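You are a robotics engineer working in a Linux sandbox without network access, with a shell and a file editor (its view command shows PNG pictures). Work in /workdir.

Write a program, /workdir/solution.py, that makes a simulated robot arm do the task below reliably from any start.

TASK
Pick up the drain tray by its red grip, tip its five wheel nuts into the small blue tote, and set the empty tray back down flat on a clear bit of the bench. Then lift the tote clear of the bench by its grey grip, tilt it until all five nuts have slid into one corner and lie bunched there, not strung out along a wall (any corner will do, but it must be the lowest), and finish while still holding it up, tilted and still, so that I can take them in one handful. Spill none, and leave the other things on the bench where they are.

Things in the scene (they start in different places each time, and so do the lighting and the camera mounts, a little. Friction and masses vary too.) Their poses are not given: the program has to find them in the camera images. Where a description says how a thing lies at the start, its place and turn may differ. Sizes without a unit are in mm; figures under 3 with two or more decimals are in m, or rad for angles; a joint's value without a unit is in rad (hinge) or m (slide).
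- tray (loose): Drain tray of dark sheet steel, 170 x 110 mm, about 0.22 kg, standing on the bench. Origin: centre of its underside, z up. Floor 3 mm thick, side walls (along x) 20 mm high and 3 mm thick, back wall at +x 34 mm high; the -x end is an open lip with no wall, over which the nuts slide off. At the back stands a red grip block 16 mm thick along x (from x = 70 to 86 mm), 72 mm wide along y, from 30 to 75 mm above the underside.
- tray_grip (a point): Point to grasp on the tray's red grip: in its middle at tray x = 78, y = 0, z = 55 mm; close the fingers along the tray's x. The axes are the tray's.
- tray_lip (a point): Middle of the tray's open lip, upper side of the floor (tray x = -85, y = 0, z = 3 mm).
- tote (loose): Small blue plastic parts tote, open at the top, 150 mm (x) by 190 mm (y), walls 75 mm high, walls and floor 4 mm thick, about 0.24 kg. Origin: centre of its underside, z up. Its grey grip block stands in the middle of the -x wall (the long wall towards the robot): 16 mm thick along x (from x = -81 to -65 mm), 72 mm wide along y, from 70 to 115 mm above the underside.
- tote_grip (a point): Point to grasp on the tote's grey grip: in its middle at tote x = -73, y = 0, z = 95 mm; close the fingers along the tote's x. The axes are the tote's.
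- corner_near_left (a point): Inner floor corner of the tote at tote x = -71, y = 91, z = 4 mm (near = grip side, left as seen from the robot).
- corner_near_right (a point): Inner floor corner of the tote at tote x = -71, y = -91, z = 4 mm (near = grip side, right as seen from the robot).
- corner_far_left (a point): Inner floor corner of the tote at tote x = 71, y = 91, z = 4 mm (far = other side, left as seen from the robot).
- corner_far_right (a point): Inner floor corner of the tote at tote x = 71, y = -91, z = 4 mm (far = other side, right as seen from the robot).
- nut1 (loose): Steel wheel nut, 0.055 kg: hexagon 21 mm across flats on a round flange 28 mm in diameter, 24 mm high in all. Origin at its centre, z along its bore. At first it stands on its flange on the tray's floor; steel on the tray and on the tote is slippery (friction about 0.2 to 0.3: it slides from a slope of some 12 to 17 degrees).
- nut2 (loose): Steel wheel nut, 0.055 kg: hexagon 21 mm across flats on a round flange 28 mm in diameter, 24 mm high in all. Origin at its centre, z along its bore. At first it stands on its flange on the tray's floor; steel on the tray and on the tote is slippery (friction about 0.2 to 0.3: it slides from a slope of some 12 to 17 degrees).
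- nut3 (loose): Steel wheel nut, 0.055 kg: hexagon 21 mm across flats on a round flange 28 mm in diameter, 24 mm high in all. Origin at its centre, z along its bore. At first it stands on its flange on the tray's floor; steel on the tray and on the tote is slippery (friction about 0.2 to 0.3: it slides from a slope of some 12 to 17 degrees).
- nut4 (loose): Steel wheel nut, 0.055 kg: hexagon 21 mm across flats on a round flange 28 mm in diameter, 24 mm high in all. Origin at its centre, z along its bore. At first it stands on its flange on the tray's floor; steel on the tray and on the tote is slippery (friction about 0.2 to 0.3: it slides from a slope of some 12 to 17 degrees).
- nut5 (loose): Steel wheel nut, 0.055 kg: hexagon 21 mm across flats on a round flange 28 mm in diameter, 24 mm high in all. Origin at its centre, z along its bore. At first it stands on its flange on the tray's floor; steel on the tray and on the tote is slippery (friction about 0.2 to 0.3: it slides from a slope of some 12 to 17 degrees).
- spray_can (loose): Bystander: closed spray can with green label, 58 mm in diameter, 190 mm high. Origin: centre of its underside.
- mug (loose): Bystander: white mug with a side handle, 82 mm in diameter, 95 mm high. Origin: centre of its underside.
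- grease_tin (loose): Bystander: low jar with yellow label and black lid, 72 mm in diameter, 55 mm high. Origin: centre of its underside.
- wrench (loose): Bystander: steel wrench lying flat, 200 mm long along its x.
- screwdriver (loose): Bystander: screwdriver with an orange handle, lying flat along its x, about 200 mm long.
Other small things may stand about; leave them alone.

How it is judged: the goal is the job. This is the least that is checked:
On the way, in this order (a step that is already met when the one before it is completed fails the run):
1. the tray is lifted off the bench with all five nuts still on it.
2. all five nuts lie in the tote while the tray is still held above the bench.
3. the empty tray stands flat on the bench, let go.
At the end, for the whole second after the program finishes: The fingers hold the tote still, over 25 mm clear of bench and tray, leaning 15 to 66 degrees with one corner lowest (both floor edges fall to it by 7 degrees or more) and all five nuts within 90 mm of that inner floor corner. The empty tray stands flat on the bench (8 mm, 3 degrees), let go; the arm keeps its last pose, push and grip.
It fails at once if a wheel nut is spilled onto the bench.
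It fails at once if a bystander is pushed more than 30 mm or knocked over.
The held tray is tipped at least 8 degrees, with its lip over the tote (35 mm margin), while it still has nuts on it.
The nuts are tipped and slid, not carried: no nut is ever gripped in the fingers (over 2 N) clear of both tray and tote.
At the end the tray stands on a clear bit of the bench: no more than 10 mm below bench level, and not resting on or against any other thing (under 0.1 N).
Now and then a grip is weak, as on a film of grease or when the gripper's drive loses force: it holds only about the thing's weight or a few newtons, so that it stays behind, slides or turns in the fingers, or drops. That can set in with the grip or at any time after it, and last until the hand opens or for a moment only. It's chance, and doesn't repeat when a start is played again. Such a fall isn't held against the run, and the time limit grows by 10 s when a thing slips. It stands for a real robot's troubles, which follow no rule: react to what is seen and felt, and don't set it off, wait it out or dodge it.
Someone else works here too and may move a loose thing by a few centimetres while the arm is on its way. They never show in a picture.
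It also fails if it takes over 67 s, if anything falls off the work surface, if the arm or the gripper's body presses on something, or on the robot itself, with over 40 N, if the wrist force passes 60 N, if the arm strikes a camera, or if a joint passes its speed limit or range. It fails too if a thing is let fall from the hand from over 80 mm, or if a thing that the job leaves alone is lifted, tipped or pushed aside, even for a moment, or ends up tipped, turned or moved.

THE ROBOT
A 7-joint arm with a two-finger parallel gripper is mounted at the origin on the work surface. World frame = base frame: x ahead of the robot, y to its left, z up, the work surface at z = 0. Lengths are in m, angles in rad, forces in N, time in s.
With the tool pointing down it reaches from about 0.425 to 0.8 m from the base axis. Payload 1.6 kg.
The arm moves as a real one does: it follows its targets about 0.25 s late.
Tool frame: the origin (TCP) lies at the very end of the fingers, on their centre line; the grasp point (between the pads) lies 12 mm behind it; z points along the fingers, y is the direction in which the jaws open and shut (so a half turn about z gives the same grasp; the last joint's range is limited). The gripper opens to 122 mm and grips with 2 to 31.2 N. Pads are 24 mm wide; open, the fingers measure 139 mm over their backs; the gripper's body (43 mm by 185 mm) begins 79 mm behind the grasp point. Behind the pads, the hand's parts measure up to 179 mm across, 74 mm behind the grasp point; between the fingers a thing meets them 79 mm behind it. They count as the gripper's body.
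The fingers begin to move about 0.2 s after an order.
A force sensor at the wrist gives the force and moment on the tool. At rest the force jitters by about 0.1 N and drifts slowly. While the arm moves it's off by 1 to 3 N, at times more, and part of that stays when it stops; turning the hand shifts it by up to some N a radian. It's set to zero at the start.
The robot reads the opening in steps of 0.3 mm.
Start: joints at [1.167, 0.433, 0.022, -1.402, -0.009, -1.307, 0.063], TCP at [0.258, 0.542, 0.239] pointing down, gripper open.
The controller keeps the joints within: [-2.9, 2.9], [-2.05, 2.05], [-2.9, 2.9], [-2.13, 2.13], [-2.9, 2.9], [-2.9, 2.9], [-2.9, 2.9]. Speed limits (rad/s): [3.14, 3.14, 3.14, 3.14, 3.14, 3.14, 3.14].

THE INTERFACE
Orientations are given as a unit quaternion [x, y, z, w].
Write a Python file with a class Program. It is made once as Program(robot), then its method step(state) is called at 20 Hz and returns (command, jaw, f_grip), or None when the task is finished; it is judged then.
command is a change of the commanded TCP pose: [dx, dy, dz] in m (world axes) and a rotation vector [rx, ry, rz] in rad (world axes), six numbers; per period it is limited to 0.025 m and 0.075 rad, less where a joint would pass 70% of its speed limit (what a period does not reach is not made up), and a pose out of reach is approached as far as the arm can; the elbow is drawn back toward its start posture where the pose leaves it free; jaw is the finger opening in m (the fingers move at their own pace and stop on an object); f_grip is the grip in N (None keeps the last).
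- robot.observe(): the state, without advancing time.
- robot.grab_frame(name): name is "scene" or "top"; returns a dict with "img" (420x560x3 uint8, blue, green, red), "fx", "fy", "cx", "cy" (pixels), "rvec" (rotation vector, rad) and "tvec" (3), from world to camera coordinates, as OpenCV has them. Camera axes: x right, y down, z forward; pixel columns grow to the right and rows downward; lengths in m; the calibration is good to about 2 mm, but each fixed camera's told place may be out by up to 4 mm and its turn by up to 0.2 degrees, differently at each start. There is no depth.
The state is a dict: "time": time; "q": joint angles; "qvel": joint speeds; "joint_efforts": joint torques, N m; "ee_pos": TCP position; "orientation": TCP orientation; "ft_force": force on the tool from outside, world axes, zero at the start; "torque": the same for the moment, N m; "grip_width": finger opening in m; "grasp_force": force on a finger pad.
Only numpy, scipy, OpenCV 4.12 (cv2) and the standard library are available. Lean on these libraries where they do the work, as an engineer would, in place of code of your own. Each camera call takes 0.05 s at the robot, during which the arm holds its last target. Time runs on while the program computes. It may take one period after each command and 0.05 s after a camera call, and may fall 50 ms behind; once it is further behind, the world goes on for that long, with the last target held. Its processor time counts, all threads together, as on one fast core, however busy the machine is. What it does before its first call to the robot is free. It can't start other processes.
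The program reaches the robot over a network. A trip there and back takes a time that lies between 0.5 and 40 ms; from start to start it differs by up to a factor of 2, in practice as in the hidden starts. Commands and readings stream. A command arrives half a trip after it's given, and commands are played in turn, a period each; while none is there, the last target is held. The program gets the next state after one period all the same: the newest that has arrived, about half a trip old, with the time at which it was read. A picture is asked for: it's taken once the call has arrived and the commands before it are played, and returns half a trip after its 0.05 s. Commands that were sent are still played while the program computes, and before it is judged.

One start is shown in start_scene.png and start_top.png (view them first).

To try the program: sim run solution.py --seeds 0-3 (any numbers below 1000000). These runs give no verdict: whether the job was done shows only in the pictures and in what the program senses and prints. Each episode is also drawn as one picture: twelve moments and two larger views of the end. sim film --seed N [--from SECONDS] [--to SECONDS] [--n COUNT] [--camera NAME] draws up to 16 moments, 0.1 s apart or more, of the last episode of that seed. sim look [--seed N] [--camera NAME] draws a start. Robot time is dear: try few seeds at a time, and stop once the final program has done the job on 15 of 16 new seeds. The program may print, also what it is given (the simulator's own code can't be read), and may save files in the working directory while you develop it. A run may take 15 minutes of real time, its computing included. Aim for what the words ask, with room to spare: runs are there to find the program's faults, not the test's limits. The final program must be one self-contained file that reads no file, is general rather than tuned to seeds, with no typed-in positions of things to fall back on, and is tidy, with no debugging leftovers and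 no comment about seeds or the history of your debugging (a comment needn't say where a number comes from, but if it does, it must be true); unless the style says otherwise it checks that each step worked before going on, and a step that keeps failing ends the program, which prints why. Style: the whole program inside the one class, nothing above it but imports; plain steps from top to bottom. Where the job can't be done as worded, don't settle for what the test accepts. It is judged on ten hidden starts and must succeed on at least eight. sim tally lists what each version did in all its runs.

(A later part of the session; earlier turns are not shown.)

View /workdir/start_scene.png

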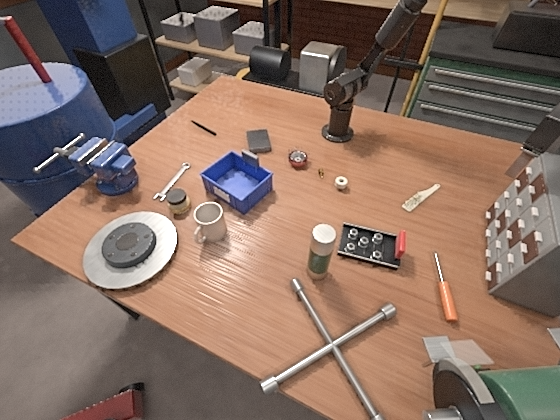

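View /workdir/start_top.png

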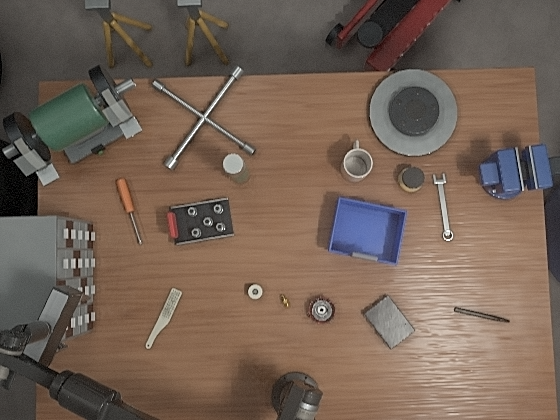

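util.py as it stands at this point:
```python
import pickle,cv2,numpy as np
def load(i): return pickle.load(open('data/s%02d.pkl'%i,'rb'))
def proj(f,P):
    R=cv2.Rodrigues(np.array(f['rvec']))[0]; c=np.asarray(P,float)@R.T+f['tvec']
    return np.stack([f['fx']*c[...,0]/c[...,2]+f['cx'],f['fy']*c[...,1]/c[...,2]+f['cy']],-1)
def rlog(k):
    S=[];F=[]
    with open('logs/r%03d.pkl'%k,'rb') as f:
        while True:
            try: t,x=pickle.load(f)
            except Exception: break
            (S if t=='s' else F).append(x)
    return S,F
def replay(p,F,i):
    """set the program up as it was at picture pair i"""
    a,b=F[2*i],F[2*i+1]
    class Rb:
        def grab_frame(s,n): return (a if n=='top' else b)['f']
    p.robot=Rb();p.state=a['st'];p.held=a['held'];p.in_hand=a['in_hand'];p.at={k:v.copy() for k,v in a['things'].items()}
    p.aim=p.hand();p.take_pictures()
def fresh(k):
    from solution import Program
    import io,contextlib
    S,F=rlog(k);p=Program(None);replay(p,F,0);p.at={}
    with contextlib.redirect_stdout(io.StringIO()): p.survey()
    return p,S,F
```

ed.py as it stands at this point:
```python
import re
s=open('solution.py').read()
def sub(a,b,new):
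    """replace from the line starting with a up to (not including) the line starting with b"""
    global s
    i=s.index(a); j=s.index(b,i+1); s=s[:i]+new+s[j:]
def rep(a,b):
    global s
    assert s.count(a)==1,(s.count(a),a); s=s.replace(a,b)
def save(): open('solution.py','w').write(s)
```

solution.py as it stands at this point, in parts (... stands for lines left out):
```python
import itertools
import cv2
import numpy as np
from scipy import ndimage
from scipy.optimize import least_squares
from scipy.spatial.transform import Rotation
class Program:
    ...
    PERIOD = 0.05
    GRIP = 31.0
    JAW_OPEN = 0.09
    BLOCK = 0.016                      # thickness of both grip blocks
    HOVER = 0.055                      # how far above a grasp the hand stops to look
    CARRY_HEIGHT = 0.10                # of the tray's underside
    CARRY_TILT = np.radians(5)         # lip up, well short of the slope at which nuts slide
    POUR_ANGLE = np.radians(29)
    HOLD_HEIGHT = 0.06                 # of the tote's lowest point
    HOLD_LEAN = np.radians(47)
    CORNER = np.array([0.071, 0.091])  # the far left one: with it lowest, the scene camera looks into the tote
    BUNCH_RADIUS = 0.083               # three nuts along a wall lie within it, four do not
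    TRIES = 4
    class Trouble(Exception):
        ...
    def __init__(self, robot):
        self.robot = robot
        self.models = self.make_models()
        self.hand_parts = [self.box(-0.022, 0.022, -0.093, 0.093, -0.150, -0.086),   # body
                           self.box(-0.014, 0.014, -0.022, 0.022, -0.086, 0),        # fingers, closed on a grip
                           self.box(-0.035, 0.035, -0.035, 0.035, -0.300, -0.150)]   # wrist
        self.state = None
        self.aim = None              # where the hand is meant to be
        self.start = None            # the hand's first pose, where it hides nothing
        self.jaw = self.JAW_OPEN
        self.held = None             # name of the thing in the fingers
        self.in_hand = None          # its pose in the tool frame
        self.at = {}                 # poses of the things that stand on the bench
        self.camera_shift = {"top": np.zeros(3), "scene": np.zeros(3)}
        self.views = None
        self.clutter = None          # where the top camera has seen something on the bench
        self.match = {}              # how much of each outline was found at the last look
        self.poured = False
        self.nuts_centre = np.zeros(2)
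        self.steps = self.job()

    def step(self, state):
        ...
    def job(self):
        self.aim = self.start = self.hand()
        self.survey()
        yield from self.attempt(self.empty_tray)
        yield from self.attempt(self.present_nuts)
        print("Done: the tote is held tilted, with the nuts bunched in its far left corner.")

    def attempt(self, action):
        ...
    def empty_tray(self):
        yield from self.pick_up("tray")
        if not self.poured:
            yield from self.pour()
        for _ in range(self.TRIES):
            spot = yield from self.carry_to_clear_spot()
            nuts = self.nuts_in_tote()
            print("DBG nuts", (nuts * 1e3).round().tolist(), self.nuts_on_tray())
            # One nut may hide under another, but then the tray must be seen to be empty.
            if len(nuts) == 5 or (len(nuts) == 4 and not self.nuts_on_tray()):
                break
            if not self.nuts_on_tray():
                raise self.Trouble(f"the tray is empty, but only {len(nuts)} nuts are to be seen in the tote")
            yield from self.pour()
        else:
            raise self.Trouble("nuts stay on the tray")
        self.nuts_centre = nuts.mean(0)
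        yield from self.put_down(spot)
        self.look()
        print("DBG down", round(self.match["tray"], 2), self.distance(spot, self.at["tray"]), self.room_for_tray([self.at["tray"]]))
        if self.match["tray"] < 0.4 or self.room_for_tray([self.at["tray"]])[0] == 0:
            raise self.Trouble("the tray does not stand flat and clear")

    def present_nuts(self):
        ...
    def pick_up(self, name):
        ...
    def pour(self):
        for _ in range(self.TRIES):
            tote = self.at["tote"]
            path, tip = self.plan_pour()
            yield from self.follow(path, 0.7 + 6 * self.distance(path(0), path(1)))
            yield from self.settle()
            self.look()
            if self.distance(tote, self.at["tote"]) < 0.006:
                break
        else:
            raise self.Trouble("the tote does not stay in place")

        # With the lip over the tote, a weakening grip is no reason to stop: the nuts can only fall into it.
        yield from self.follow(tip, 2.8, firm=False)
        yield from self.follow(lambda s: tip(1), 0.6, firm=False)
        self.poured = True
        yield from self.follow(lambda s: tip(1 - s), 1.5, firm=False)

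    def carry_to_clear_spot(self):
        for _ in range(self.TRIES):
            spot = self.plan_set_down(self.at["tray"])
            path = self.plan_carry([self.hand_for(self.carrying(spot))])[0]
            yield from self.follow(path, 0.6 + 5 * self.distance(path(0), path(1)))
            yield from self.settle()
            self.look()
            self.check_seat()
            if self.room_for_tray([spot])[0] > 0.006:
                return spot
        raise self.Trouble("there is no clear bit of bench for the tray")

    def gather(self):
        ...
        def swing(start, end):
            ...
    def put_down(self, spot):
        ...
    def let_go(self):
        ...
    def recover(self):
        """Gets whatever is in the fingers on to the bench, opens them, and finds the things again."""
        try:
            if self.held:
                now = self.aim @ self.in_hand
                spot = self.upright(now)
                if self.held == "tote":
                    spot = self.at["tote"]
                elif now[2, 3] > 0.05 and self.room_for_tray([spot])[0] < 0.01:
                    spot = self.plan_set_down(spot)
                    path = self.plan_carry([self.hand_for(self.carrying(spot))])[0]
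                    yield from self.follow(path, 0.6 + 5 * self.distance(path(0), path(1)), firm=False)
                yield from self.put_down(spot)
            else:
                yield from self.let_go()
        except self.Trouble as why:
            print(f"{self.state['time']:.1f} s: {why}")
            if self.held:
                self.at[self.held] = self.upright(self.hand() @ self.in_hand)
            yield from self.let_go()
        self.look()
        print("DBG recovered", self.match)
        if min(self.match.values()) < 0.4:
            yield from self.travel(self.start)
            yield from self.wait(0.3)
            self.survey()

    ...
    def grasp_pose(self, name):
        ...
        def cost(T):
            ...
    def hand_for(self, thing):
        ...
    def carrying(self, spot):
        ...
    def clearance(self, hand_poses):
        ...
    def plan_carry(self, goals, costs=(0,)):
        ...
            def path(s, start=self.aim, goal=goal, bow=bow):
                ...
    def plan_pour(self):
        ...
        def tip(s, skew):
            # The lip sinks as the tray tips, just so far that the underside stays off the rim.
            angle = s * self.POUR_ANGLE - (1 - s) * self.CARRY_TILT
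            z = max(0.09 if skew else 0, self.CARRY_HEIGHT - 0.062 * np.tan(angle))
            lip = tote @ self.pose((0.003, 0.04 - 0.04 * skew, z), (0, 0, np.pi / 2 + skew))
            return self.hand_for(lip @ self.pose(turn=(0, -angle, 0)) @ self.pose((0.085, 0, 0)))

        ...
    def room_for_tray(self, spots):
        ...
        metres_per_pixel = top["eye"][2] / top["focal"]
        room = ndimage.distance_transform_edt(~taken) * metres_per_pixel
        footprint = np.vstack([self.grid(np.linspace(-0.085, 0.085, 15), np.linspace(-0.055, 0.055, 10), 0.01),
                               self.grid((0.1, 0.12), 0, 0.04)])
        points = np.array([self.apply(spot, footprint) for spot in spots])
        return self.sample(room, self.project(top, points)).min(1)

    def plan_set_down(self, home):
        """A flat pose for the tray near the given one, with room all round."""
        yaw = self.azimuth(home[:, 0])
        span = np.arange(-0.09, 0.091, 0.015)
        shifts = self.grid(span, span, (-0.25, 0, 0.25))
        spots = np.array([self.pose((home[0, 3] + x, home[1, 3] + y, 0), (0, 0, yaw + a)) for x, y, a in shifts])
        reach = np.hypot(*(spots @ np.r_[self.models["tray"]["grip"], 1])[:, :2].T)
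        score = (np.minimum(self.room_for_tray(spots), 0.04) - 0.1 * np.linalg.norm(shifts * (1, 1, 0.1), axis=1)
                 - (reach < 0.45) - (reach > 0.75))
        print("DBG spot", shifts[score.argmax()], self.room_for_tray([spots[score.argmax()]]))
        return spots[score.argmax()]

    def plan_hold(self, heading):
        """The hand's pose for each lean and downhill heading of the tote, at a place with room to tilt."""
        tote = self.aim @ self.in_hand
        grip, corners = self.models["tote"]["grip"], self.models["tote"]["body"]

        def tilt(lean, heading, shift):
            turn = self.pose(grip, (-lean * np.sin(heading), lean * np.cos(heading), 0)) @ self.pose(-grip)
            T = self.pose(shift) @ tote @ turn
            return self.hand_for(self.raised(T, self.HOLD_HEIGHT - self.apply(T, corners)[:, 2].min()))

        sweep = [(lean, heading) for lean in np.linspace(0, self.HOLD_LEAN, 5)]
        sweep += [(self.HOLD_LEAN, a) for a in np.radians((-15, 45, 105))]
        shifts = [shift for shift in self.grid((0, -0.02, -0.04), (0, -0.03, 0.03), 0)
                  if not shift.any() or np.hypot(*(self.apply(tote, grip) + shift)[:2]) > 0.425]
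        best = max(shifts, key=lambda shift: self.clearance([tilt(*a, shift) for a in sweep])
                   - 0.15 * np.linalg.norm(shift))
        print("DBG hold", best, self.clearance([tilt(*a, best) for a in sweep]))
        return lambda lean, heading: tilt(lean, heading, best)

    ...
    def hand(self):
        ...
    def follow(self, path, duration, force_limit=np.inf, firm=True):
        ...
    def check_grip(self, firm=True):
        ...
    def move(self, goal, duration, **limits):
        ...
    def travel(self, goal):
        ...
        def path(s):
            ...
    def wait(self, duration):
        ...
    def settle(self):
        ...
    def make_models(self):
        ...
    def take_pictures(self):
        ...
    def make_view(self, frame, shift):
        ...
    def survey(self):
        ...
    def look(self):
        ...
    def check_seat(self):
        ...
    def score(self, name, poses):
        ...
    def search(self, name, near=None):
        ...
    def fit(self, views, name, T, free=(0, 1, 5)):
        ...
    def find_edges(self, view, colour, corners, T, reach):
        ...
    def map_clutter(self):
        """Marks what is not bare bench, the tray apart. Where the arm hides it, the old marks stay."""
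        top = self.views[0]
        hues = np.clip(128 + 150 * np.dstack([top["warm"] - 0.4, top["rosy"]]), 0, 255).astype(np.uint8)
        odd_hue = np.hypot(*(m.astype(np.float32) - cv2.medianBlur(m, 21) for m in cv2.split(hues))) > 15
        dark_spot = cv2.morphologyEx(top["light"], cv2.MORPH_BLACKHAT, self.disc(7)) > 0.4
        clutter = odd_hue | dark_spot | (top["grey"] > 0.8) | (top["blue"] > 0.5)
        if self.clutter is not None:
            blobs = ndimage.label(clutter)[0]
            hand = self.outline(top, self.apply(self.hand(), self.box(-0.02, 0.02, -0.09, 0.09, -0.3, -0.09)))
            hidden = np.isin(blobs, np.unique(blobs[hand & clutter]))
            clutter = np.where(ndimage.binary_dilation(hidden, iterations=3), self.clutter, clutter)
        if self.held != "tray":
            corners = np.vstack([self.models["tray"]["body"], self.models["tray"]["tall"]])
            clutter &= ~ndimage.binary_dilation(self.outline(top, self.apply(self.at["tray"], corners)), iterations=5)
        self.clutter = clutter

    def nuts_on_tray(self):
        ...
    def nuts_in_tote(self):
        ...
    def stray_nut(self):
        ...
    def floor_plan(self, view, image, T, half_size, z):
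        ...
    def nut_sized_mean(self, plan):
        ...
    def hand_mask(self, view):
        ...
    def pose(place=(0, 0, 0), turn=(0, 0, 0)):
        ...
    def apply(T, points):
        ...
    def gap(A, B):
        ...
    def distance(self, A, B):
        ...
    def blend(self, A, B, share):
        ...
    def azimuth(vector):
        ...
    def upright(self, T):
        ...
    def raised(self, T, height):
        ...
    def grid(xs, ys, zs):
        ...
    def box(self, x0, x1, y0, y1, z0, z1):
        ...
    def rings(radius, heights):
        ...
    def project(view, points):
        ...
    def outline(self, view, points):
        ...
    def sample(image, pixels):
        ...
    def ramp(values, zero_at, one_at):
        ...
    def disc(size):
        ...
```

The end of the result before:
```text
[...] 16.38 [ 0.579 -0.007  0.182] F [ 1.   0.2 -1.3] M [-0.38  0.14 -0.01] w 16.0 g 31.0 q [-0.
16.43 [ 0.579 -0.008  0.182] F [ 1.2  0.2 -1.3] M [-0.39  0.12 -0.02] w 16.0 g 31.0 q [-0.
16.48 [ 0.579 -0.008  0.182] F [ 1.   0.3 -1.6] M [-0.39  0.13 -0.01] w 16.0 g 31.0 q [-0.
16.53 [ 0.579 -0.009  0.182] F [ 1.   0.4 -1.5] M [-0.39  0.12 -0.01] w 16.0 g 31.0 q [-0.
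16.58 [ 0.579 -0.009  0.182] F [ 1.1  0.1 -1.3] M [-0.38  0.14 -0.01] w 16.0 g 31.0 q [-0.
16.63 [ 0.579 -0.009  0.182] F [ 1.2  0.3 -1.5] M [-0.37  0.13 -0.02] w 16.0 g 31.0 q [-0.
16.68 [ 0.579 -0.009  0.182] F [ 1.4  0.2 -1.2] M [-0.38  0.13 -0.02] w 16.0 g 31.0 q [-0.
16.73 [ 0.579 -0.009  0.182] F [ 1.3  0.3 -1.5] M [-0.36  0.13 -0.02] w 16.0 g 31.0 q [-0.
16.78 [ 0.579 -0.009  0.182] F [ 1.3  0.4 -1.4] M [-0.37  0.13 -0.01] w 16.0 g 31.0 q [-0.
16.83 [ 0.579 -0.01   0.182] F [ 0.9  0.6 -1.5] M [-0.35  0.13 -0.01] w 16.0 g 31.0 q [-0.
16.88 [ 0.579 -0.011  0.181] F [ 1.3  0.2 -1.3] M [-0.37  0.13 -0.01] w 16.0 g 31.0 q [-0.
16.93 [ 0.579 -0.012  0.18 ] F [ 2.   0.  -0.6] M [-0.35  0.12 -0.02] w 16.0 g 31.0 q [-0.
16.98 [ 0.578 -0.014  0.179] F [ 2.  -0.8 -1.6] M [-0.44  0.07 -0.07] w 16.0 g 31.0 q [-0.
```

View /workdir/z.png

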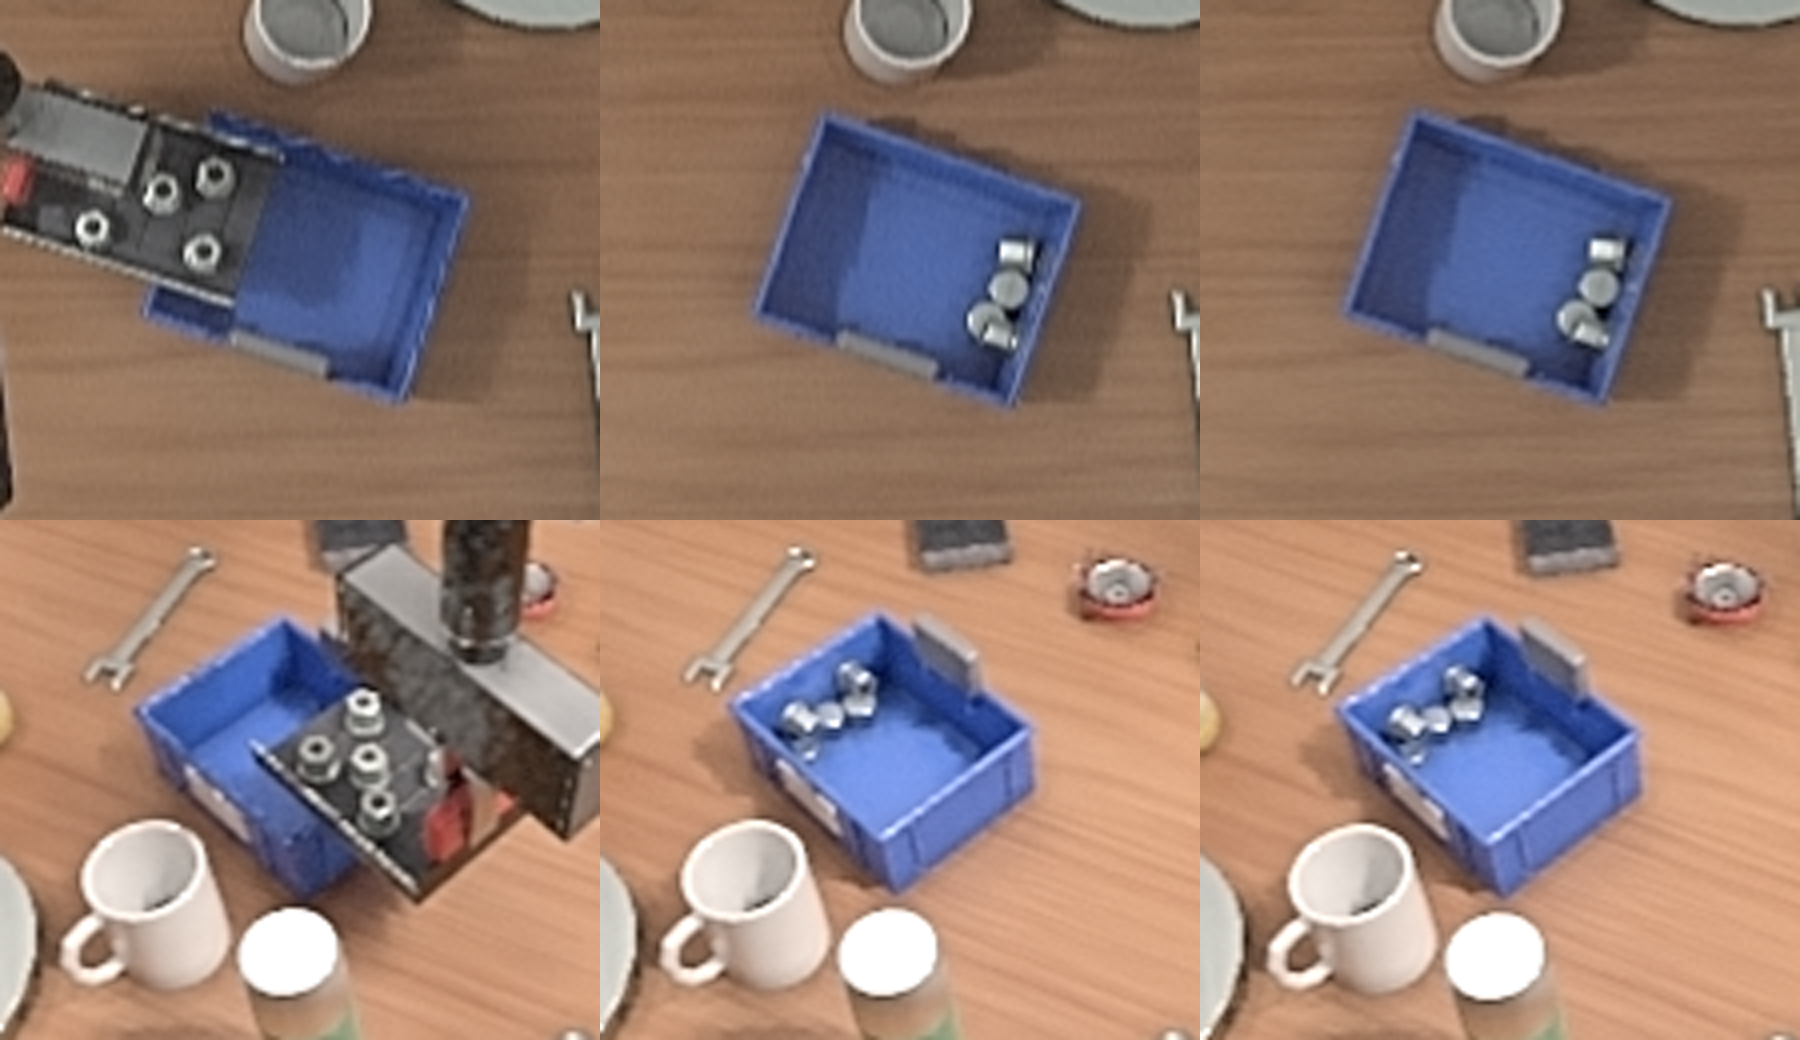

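```bash
cd /workdir; cat > cl.py <<'E'
from util import *
import sys,io,contextlib
t=[]
for k in map(int,sys.argv[1:]):
    p,S,F=fresh(k);row=[]
    for i in range(1,len(F)//2):
        replay(p,F,i)
        with contextlib.redirect_stdout(io.StringIO()): p.look()
        im=F[2*i]['f']['img'].copy();im[p.clutter]=im[p.clutter]//2+np.array([0,127,0],np.uint8);row.append((p.held,im[110:340,70:400]))
    j=max(i for i,r in enumerate(row) if r[0]=='tray')
    t.append(np.hstack([row[i][1] for i in (0,2,j-1,j,j+1)]))
cv2.imwrite('z.png',cv2.resize(np.vstack(t),None,fx=1.2,fy=1.2))
E
python3 cl.py 9 10 16 15 14
```

View /workdir/z.png

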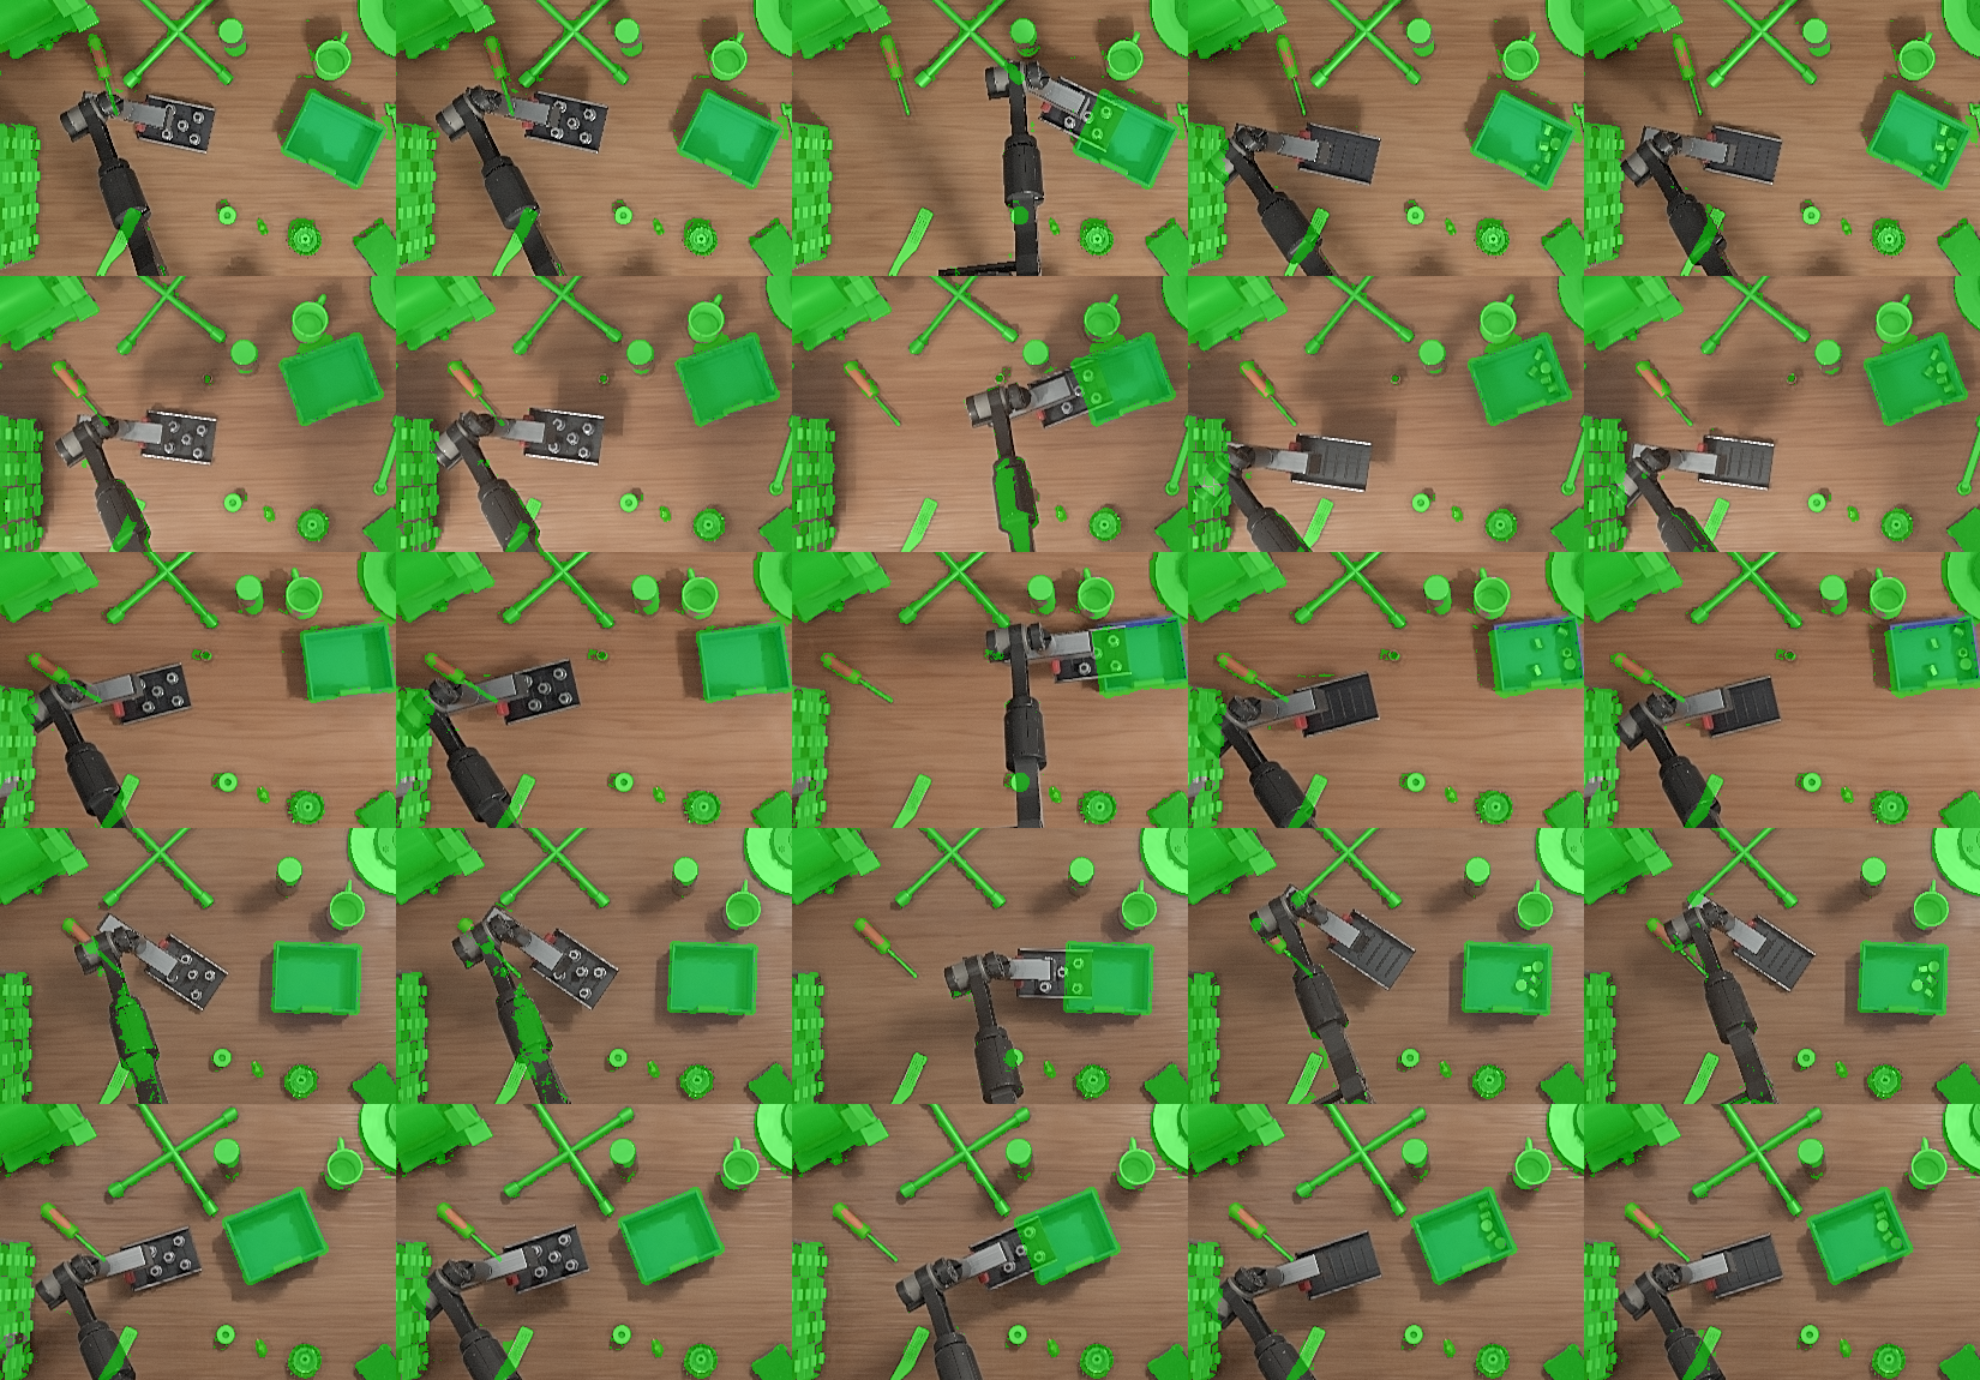

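```bash
cd /workdir; cat > e5.py <<'E'
from ed import sub,rep,save
sub("            # One nut may hide","            yield from self.pour()\n        else",'''            if len(nuts) == 5 or not self.nuts_on_tray():
                break
''')
rep('''        self.nuts_centre = nuts.mean(0)
        yield from self.put_down(spot)
''','''        if len(nuts) < 3:  # two may lie hidden under the others
            raise self.Trouble(f"the tray is empty, but only {len(nuts)} nuts are to be seen in the tote")
        self.nuts_centre = nuts.mean(0)
        yield from self.put_down(spot)
''')
rep('''        if self.match["tray"] < 0.4 or self.room_for_tray([self.at["tray"]])[0] == 0:
            raise self.Trouble("the tray does not stand flat and clear")''','''        if self.match["tray"] < 0.4 or self.distance(spot, self.at["tray"]) > 0.02:
            raise self.Trouble("the tray does not stand flat where it was set down")''')
rep('''            z = max(0.09 if skew else 0, self.CARRY_HEIGHT - 0.062 * np.tan(angle))
            lip = tote @ self.pose((0.003, 0.04 - 0.04 * skew, z), (0, 0, np.pi / 2 + skew))
''','''            place = (0.003, 0.04 - 0.015 * s - 0.05 * skew, self.CARRY_HEIGHT - 0.086 * np.tan(angle))
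            lip = tote @ self.pose(place, (0, 0, np.pi / 2 + skew))
''')
rep("self.follow(tip, 2.8,","self.follow(tip, 3.4,")
sub("    def plan_set_down","    def plan_hold",'''    def plan_set_down(self, near):
        """A flat pose for the tray close to the given one, with room all round and hardly further out than it stood."""
        shifts = self.grid(np.arange(-0.09, 0.091, 0.015), np.arange(-0.09, 0.151, 0.015), (-0.25, 0, 0.25))
        spots = np.array([self.pose((near[0, 3] + x, near[1, 3] + y, 0), (0, 0, self.azimuth(near[:, 0]) + a))
                          for x, y, a in shifts])
        reach = np.hypot(*(spots @ np.r_[self.models["tray"]["grip"], 1])[:, :2].T)
        barred = (reach < 0.45) | (reach > 0.75) | (spots[:, 1, 3] > max(self.home[1, 3] + 0.046, near[1, 3]))
        detour = np.linalg.norm(shifts * (1, 1, 0.1), axis=1)
        score = np.minimum(self.room_for_tray(spots), 0.04) - 0.1 * detour - barred
        print("DBG spot", shifts[score.argmax()], self.room_for_tray([spots[score.argmax()]]))
        return spots[score.argmax()]

''')
rep('''        self.survey()
        yield from self.attempt(self.empty_tray)''','''        self.survey()
        self.home = self.at["tray"]
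        yield from self.attempt(self.empty_tray)''')
rep('''        self.match = {} ''','''        self.home = None             # where the tray stood at first
        self.match = {} ''')
rep('''            spot = self.plan_set_down(self.at["tray"])''','''            spot = self.plan_set_down(self.home)''')
sub("        if self.clutter is not None:",'        if self.held != "tray":','''        if self.clutter is not None:
            solid = ndimage.binary_dilation(clutter | (top["steel"] > 0.4), iterations=3)
            blobs = ndimage.label(solid)[0]
            hidden = np.isin(blobs, np.unique(blobs[self.hand_mask(top) & solid]))
            clutter = np.where(hidden, self.clutter, clutter)
''')
save()
E
python3 e5.py
cat > inj.txt <<'E'

import json as _js
_Logged = Program
class Program(_Logged):
    def __init__(s, robot):
        super().__init__(robot)
        cfg=_js.load(open('inject.json')); k=int(s._f.name[6:9])-cfg['base']
        s._c=cfg['cases'][k%len(cfg['cases'])]; print('INJECT',s._c); s._t0=None; s._fire=None; s._over=False
    def step(s, st):
        c=s._c; t=st['time']
        if s._t0 is None and s.aim is not None and s.held==c.get('held','x') and eval(c.get('when','True')): s._t0=t
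        if s._fire is None and s._t0 is not None and t>s._t0+c['delay']: s._fire=t; print('FIRE',t)
        act=s._fire is not None and not s._over
        if act and c['kind']=='drop' and t<s._fire+.6: st=dict(st,grip_width=.016,grasp_force=31.) if t<s._fire+.35 else dict(st,grip_width=.002,grasp_force=0.)
        out=super().step(st)
        if out is None or not act: return out
        if out[1]>.05: s._over=True; return out
        if c['kind']=='drop': return (out[0],.04,out[2]) if t<s._fire+.3 else out
        return out[0],out[1],c['force']
E
cat > gi.sh <<'E'
python3 -c "
import json,os,sys
json.dump(dict(base=len(os.listdir('logs')),cases=eval(sys.argv[1])),open('inject.json','w'))" "$2"
cat solution.py wrap.txt inj.txt > dev.py; sim run dev.py --seeds $1 | grep -v "DBG_survey\|DBG carry\|^  *-\?[0-9 .-]*\]$"
E
sh gi.sh 17-20 "[dict(kind='drop',held='tray',delay=2.6),dict(kind='drop',held='tray',when='s.poured',delay=0.),dict(kind='drop',held='tote',delay=3.6),dict(kind='drop',held='tray',when='s.aim[2,2]>-.985',delay=-1)]"
```

```text
seed 17: ran (30.92 s, 0.64 s of it while the program computed)
  peaks (forces smoothed over 0.04 s; joint_speed as a share of its limit): {'wrist_N': 4.99, 'joint_speed': 0.27}
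  printed:
    log 18
    INJECT {'kind': 'drop', 'held': 'tray', 'when': 's.poured', 'delay': 0.0}
    DBG trim 4.075 [-2.2  2.1 -5.2  8.7  5.9 -1.4]
    7.2 s: the grip on the tray is weak (10 N at 16 mm)
    DBG recovered {'tray': np.float64(0.8376623376623377), 'tote': np.float64(0.6648351648351648)}
    DBG seat 15.4 tray 0.77 [ 0. -3. 41.]
    FIRE 22.9083
    23.3 s: the tray is not between the fingers
    DBG spot [-0.03  0.12  0.  ] [0.04145414]
    23.4 s: the tray is not between the fingers
    DBG look 24.8 tray 0.17 [ 32. -28.   0.   0.   0. 272.]
    DBG look 24.8 tote 0.38 [ 0. -5.  0.  0.  0. -6.]
    DBG recovered {'tray': np.float64(0.17266187050359713), 'tote': np.float64(0.3756906077348066)}
    Stopped: the tray is not to be seen standing on the bench
seed 18: ran (48.27 s, 0.32 s of it while the program computed)
  peaks (forces smoothed over 0.04 s; joint_speed as a share of its limit): {'wrist_N': 7.16, 'joint_speed': 0.4}
  printed:
    log 19
    INJECT {'kind': 'drop', 'held': 'tote', 'delay': 3.6}
    DBG trim 3.9167 [-2.1  2.2 -4.7 10.3  4.  -1.4]
    DBG seat 8.6 tray 0.73 [ 1.  0. 59.]
    DBG spot [ 0.    -0.015  0.   ] [0.04336384]
    DBG look 19.9 tote 0.64 [ 1. -4.  0.  0.  0. -8.]
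    DBG seat 19.9 tray 0.73 [ 1.  1. 59.]
    DBG nuts [[32.0, -40.0], [38.0, -76.0], [2.0, -68.0], [-14.0, -40.0], [-28.0, -72.0]] False
    DBG down 0.76 0.0034569863804930863 [0.0411238]
    DBG seat 31.9 tote 0.6 [ 2. -4. 45.]
    DBG hold [-0.02  0.    0.  ] 0.035
    FIRE 34.25
    34.6 s: the tote is not between the fingers
    34.6 s: the tote is not between the fingers
    DBG look 36.1 tote 0.51 [ -4.  11.   0.   0.   0. 110.]
    DBG recovered {'tray': np.float64(0.8231292517006803), 'tote': np.float64(0.5058139534883721)}
    DBG seat 42.0 tote 0.66 [ 1. -1.  0.]
    DBG hold [0. 0. 0.] 0.035
    DBG seat 46.7 tote 0.65 [  3.   6. -46.]
    DBG stray None
    Done: the tote is held tilted, with the nuts bunched in its far left corner.
seed 19: stopped at 67.00 s: out of time (67.0 s, 1.57 s of it while the program computed)
  peaks (forces smoothed over 0.04 s; joint_speed as a share of its limit): {'wrist_N': 12.11, 'joint_speed': 0.43}
  printed:
    log 20
    INJECT {'kind': 'drop', 'held': 'tray', 'when': 's.aim[2,2]>-.985', 'delay': -1}
    DBG trim 4.7083 [-1.9  2.3 -3.7 12.6 -0.5 -1.3]
    DBG seat 9.4 tray 0.69 [-0.  0. 19.]
    DBG look 11.8 can 1.03 [ 40. -16.   0.   0.   0.   0.]
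    FIRE 13.55
    13.9 s: the tray is not between the fingers
    DBG spot [-0.06   0.135  0.   ] [0.04283981]
    13.9 s: the tray is not between the fingers
    DBG look 15.4 tray 0.19 [  6.  19.   0.   0.   0. 103.]
    DBG look 15.4 tote 0.34 [ 1. -5.  0.  0.  0. -8.]
    DBG recovered {'tray': np.float64(0.18705035971223022), 'tote': np.float64(0.33519553072625696)}
    DBG look 25.1 tray 0.28 [ 19.   0.   0.   0.   0. 369.]
    DBG look 26.5 tray 0.29 [ 2. -7.  0.  0.  0. -8.]
    DBG look 27.9 tray 0.27 [-1.  3.  0.  0.  0.  5.]
    28.9 s: the grip on the tray is weak (27 N at 26 mm)
    DBG look 31.8 tray 0.28 [ 7. -7.  0.  0.  0. 14.]
    DBG look 31.8 tote 0.5 [  3. -34.   0.   0.   0.  69.]
    DBG recovered {'tray': np.float64(0.2805755395683453), 'tote': np.float64(0.5)}
    DBG look 41.0 tray 0.27 [  2.   1.   0.   0.   0. -22.]
    DBG look 42.5 tray 0.29 [-1. -3.  0.  0.  0. -4.]
    43.5 s: the grip on the tray is weak (28 N at 27 mm)
    DBG look 46.4 tray 0.26 [  4. -13.   0.   0.   0.  30.]
    DBG look 46.4 tote 0.49 [  1. -21.   0.   0.   0.  23.]
    DBG recovered {'tray': np.float64(0.2589928057553957), 'tote': np.float64(0.4860335195530726)}
    DBG look 55.8 tray 0.25 [  2.  -1.   0.   0.   0. -18.]
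    DBG look 59.7 tote 0.49 [  3. -19.   0.   0.   0. -11.]
    DBG seat 59.7 tray 0.46 [  4.   0. 109.]
    DBG trim 61.3667 [ 0.2 -3.8 -2.7 -5.1  3.1 -3.8]
seed 20: ran (54.15 s, 0.57 s of it while the program computed)
  peaks (forces smoothed over 0.04 s; joint_speed as a share of its limit): {'wrist_N': 5.67, 'joint_speed': 0.23}
  printed:
    log 17
    INJECT {'kind': 'drop', 'held': 'tray', 'delay': 2.6}
    DBG trim 2.9333 [-2.2  1.9 -7.   3.7  9.7 -1.4]
    DBG seat 7.6 tray 0.79 [ -0.   0. -17.]
    FIRE 8.7167
    9.1 s: the tray is not between the fingers
    9.1 s: the tray is not between the fingers
    DBG look 10.6 tray 0.71 [ -5.  14.   0.   0.   0. -13.]
    DBG recovered {'tray': np.float64(0.7112676056338029), 'tote': np.float64(0.6994535519125683)}
    DBG seat 16.3 tray 0.85 [ -0.  -0. -21.]
    DBG spot [0. 0. 0.] [0.04425798]
    DBG seat 27.6 tray 0.79 [ -0.  -1. -22.]
    DBG nuts [[-30.0, -72.0]] False
    27.6 s: the tray is empty, but only 1 nuts are to be seen in the tote
    DBG recovered {'tray': np.float64(0.7448275862068966), 'tote': np.float64(0.7049180327868853)}
    DBG seat 36.9 tray 0.8 [ -0.  -0. -23.]
    DBG spot [0. 0. 0.] [0.04425798]
    DBG seat 38.1 tray 0.8 [ -0.  -1. -27.]
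    DBG nuts [[-32.0, -72.0]] False
    38.1 s: the tray is empty, but only 1 nuts are to be seen in the tote
    DBG recovered {'tray': np.float64(0.7241379310344828), 'tote': np.float64(0.7049180327868853)}
    DBG seat 47.4 tray 0.81 [ -0.  -0. -20.]
    DBG spot [0. 0. 0.] [0.04425798]
    DBG seat 48.6 tray 0.79 [ -0.  -1. -28.]
    DBG nuts [[-30.0, -72.0]] False
    48.6 s: the tray is empty, but only 1 nuts are to be seen in the tote
    DBG recovered {'tray': np.float64(0.7379310344827587), 'tote': np.float64(0.6994535519125683)}
    Stopped: empty_tray failed 4 times, the last time because the tray is empty, but only 1 nuts are to be seen in the tote
seed 17 drawn, picture: /workdir/pics/film_33_17.png
seed 18 drawn, picture: /workdir/pics/film_33_18.png
seed 19 drawn, picture: /workdir/pics/film_33_19.png
seed 20 drawn, picture: /workdir/pics/film_33_20.png
4 run
```

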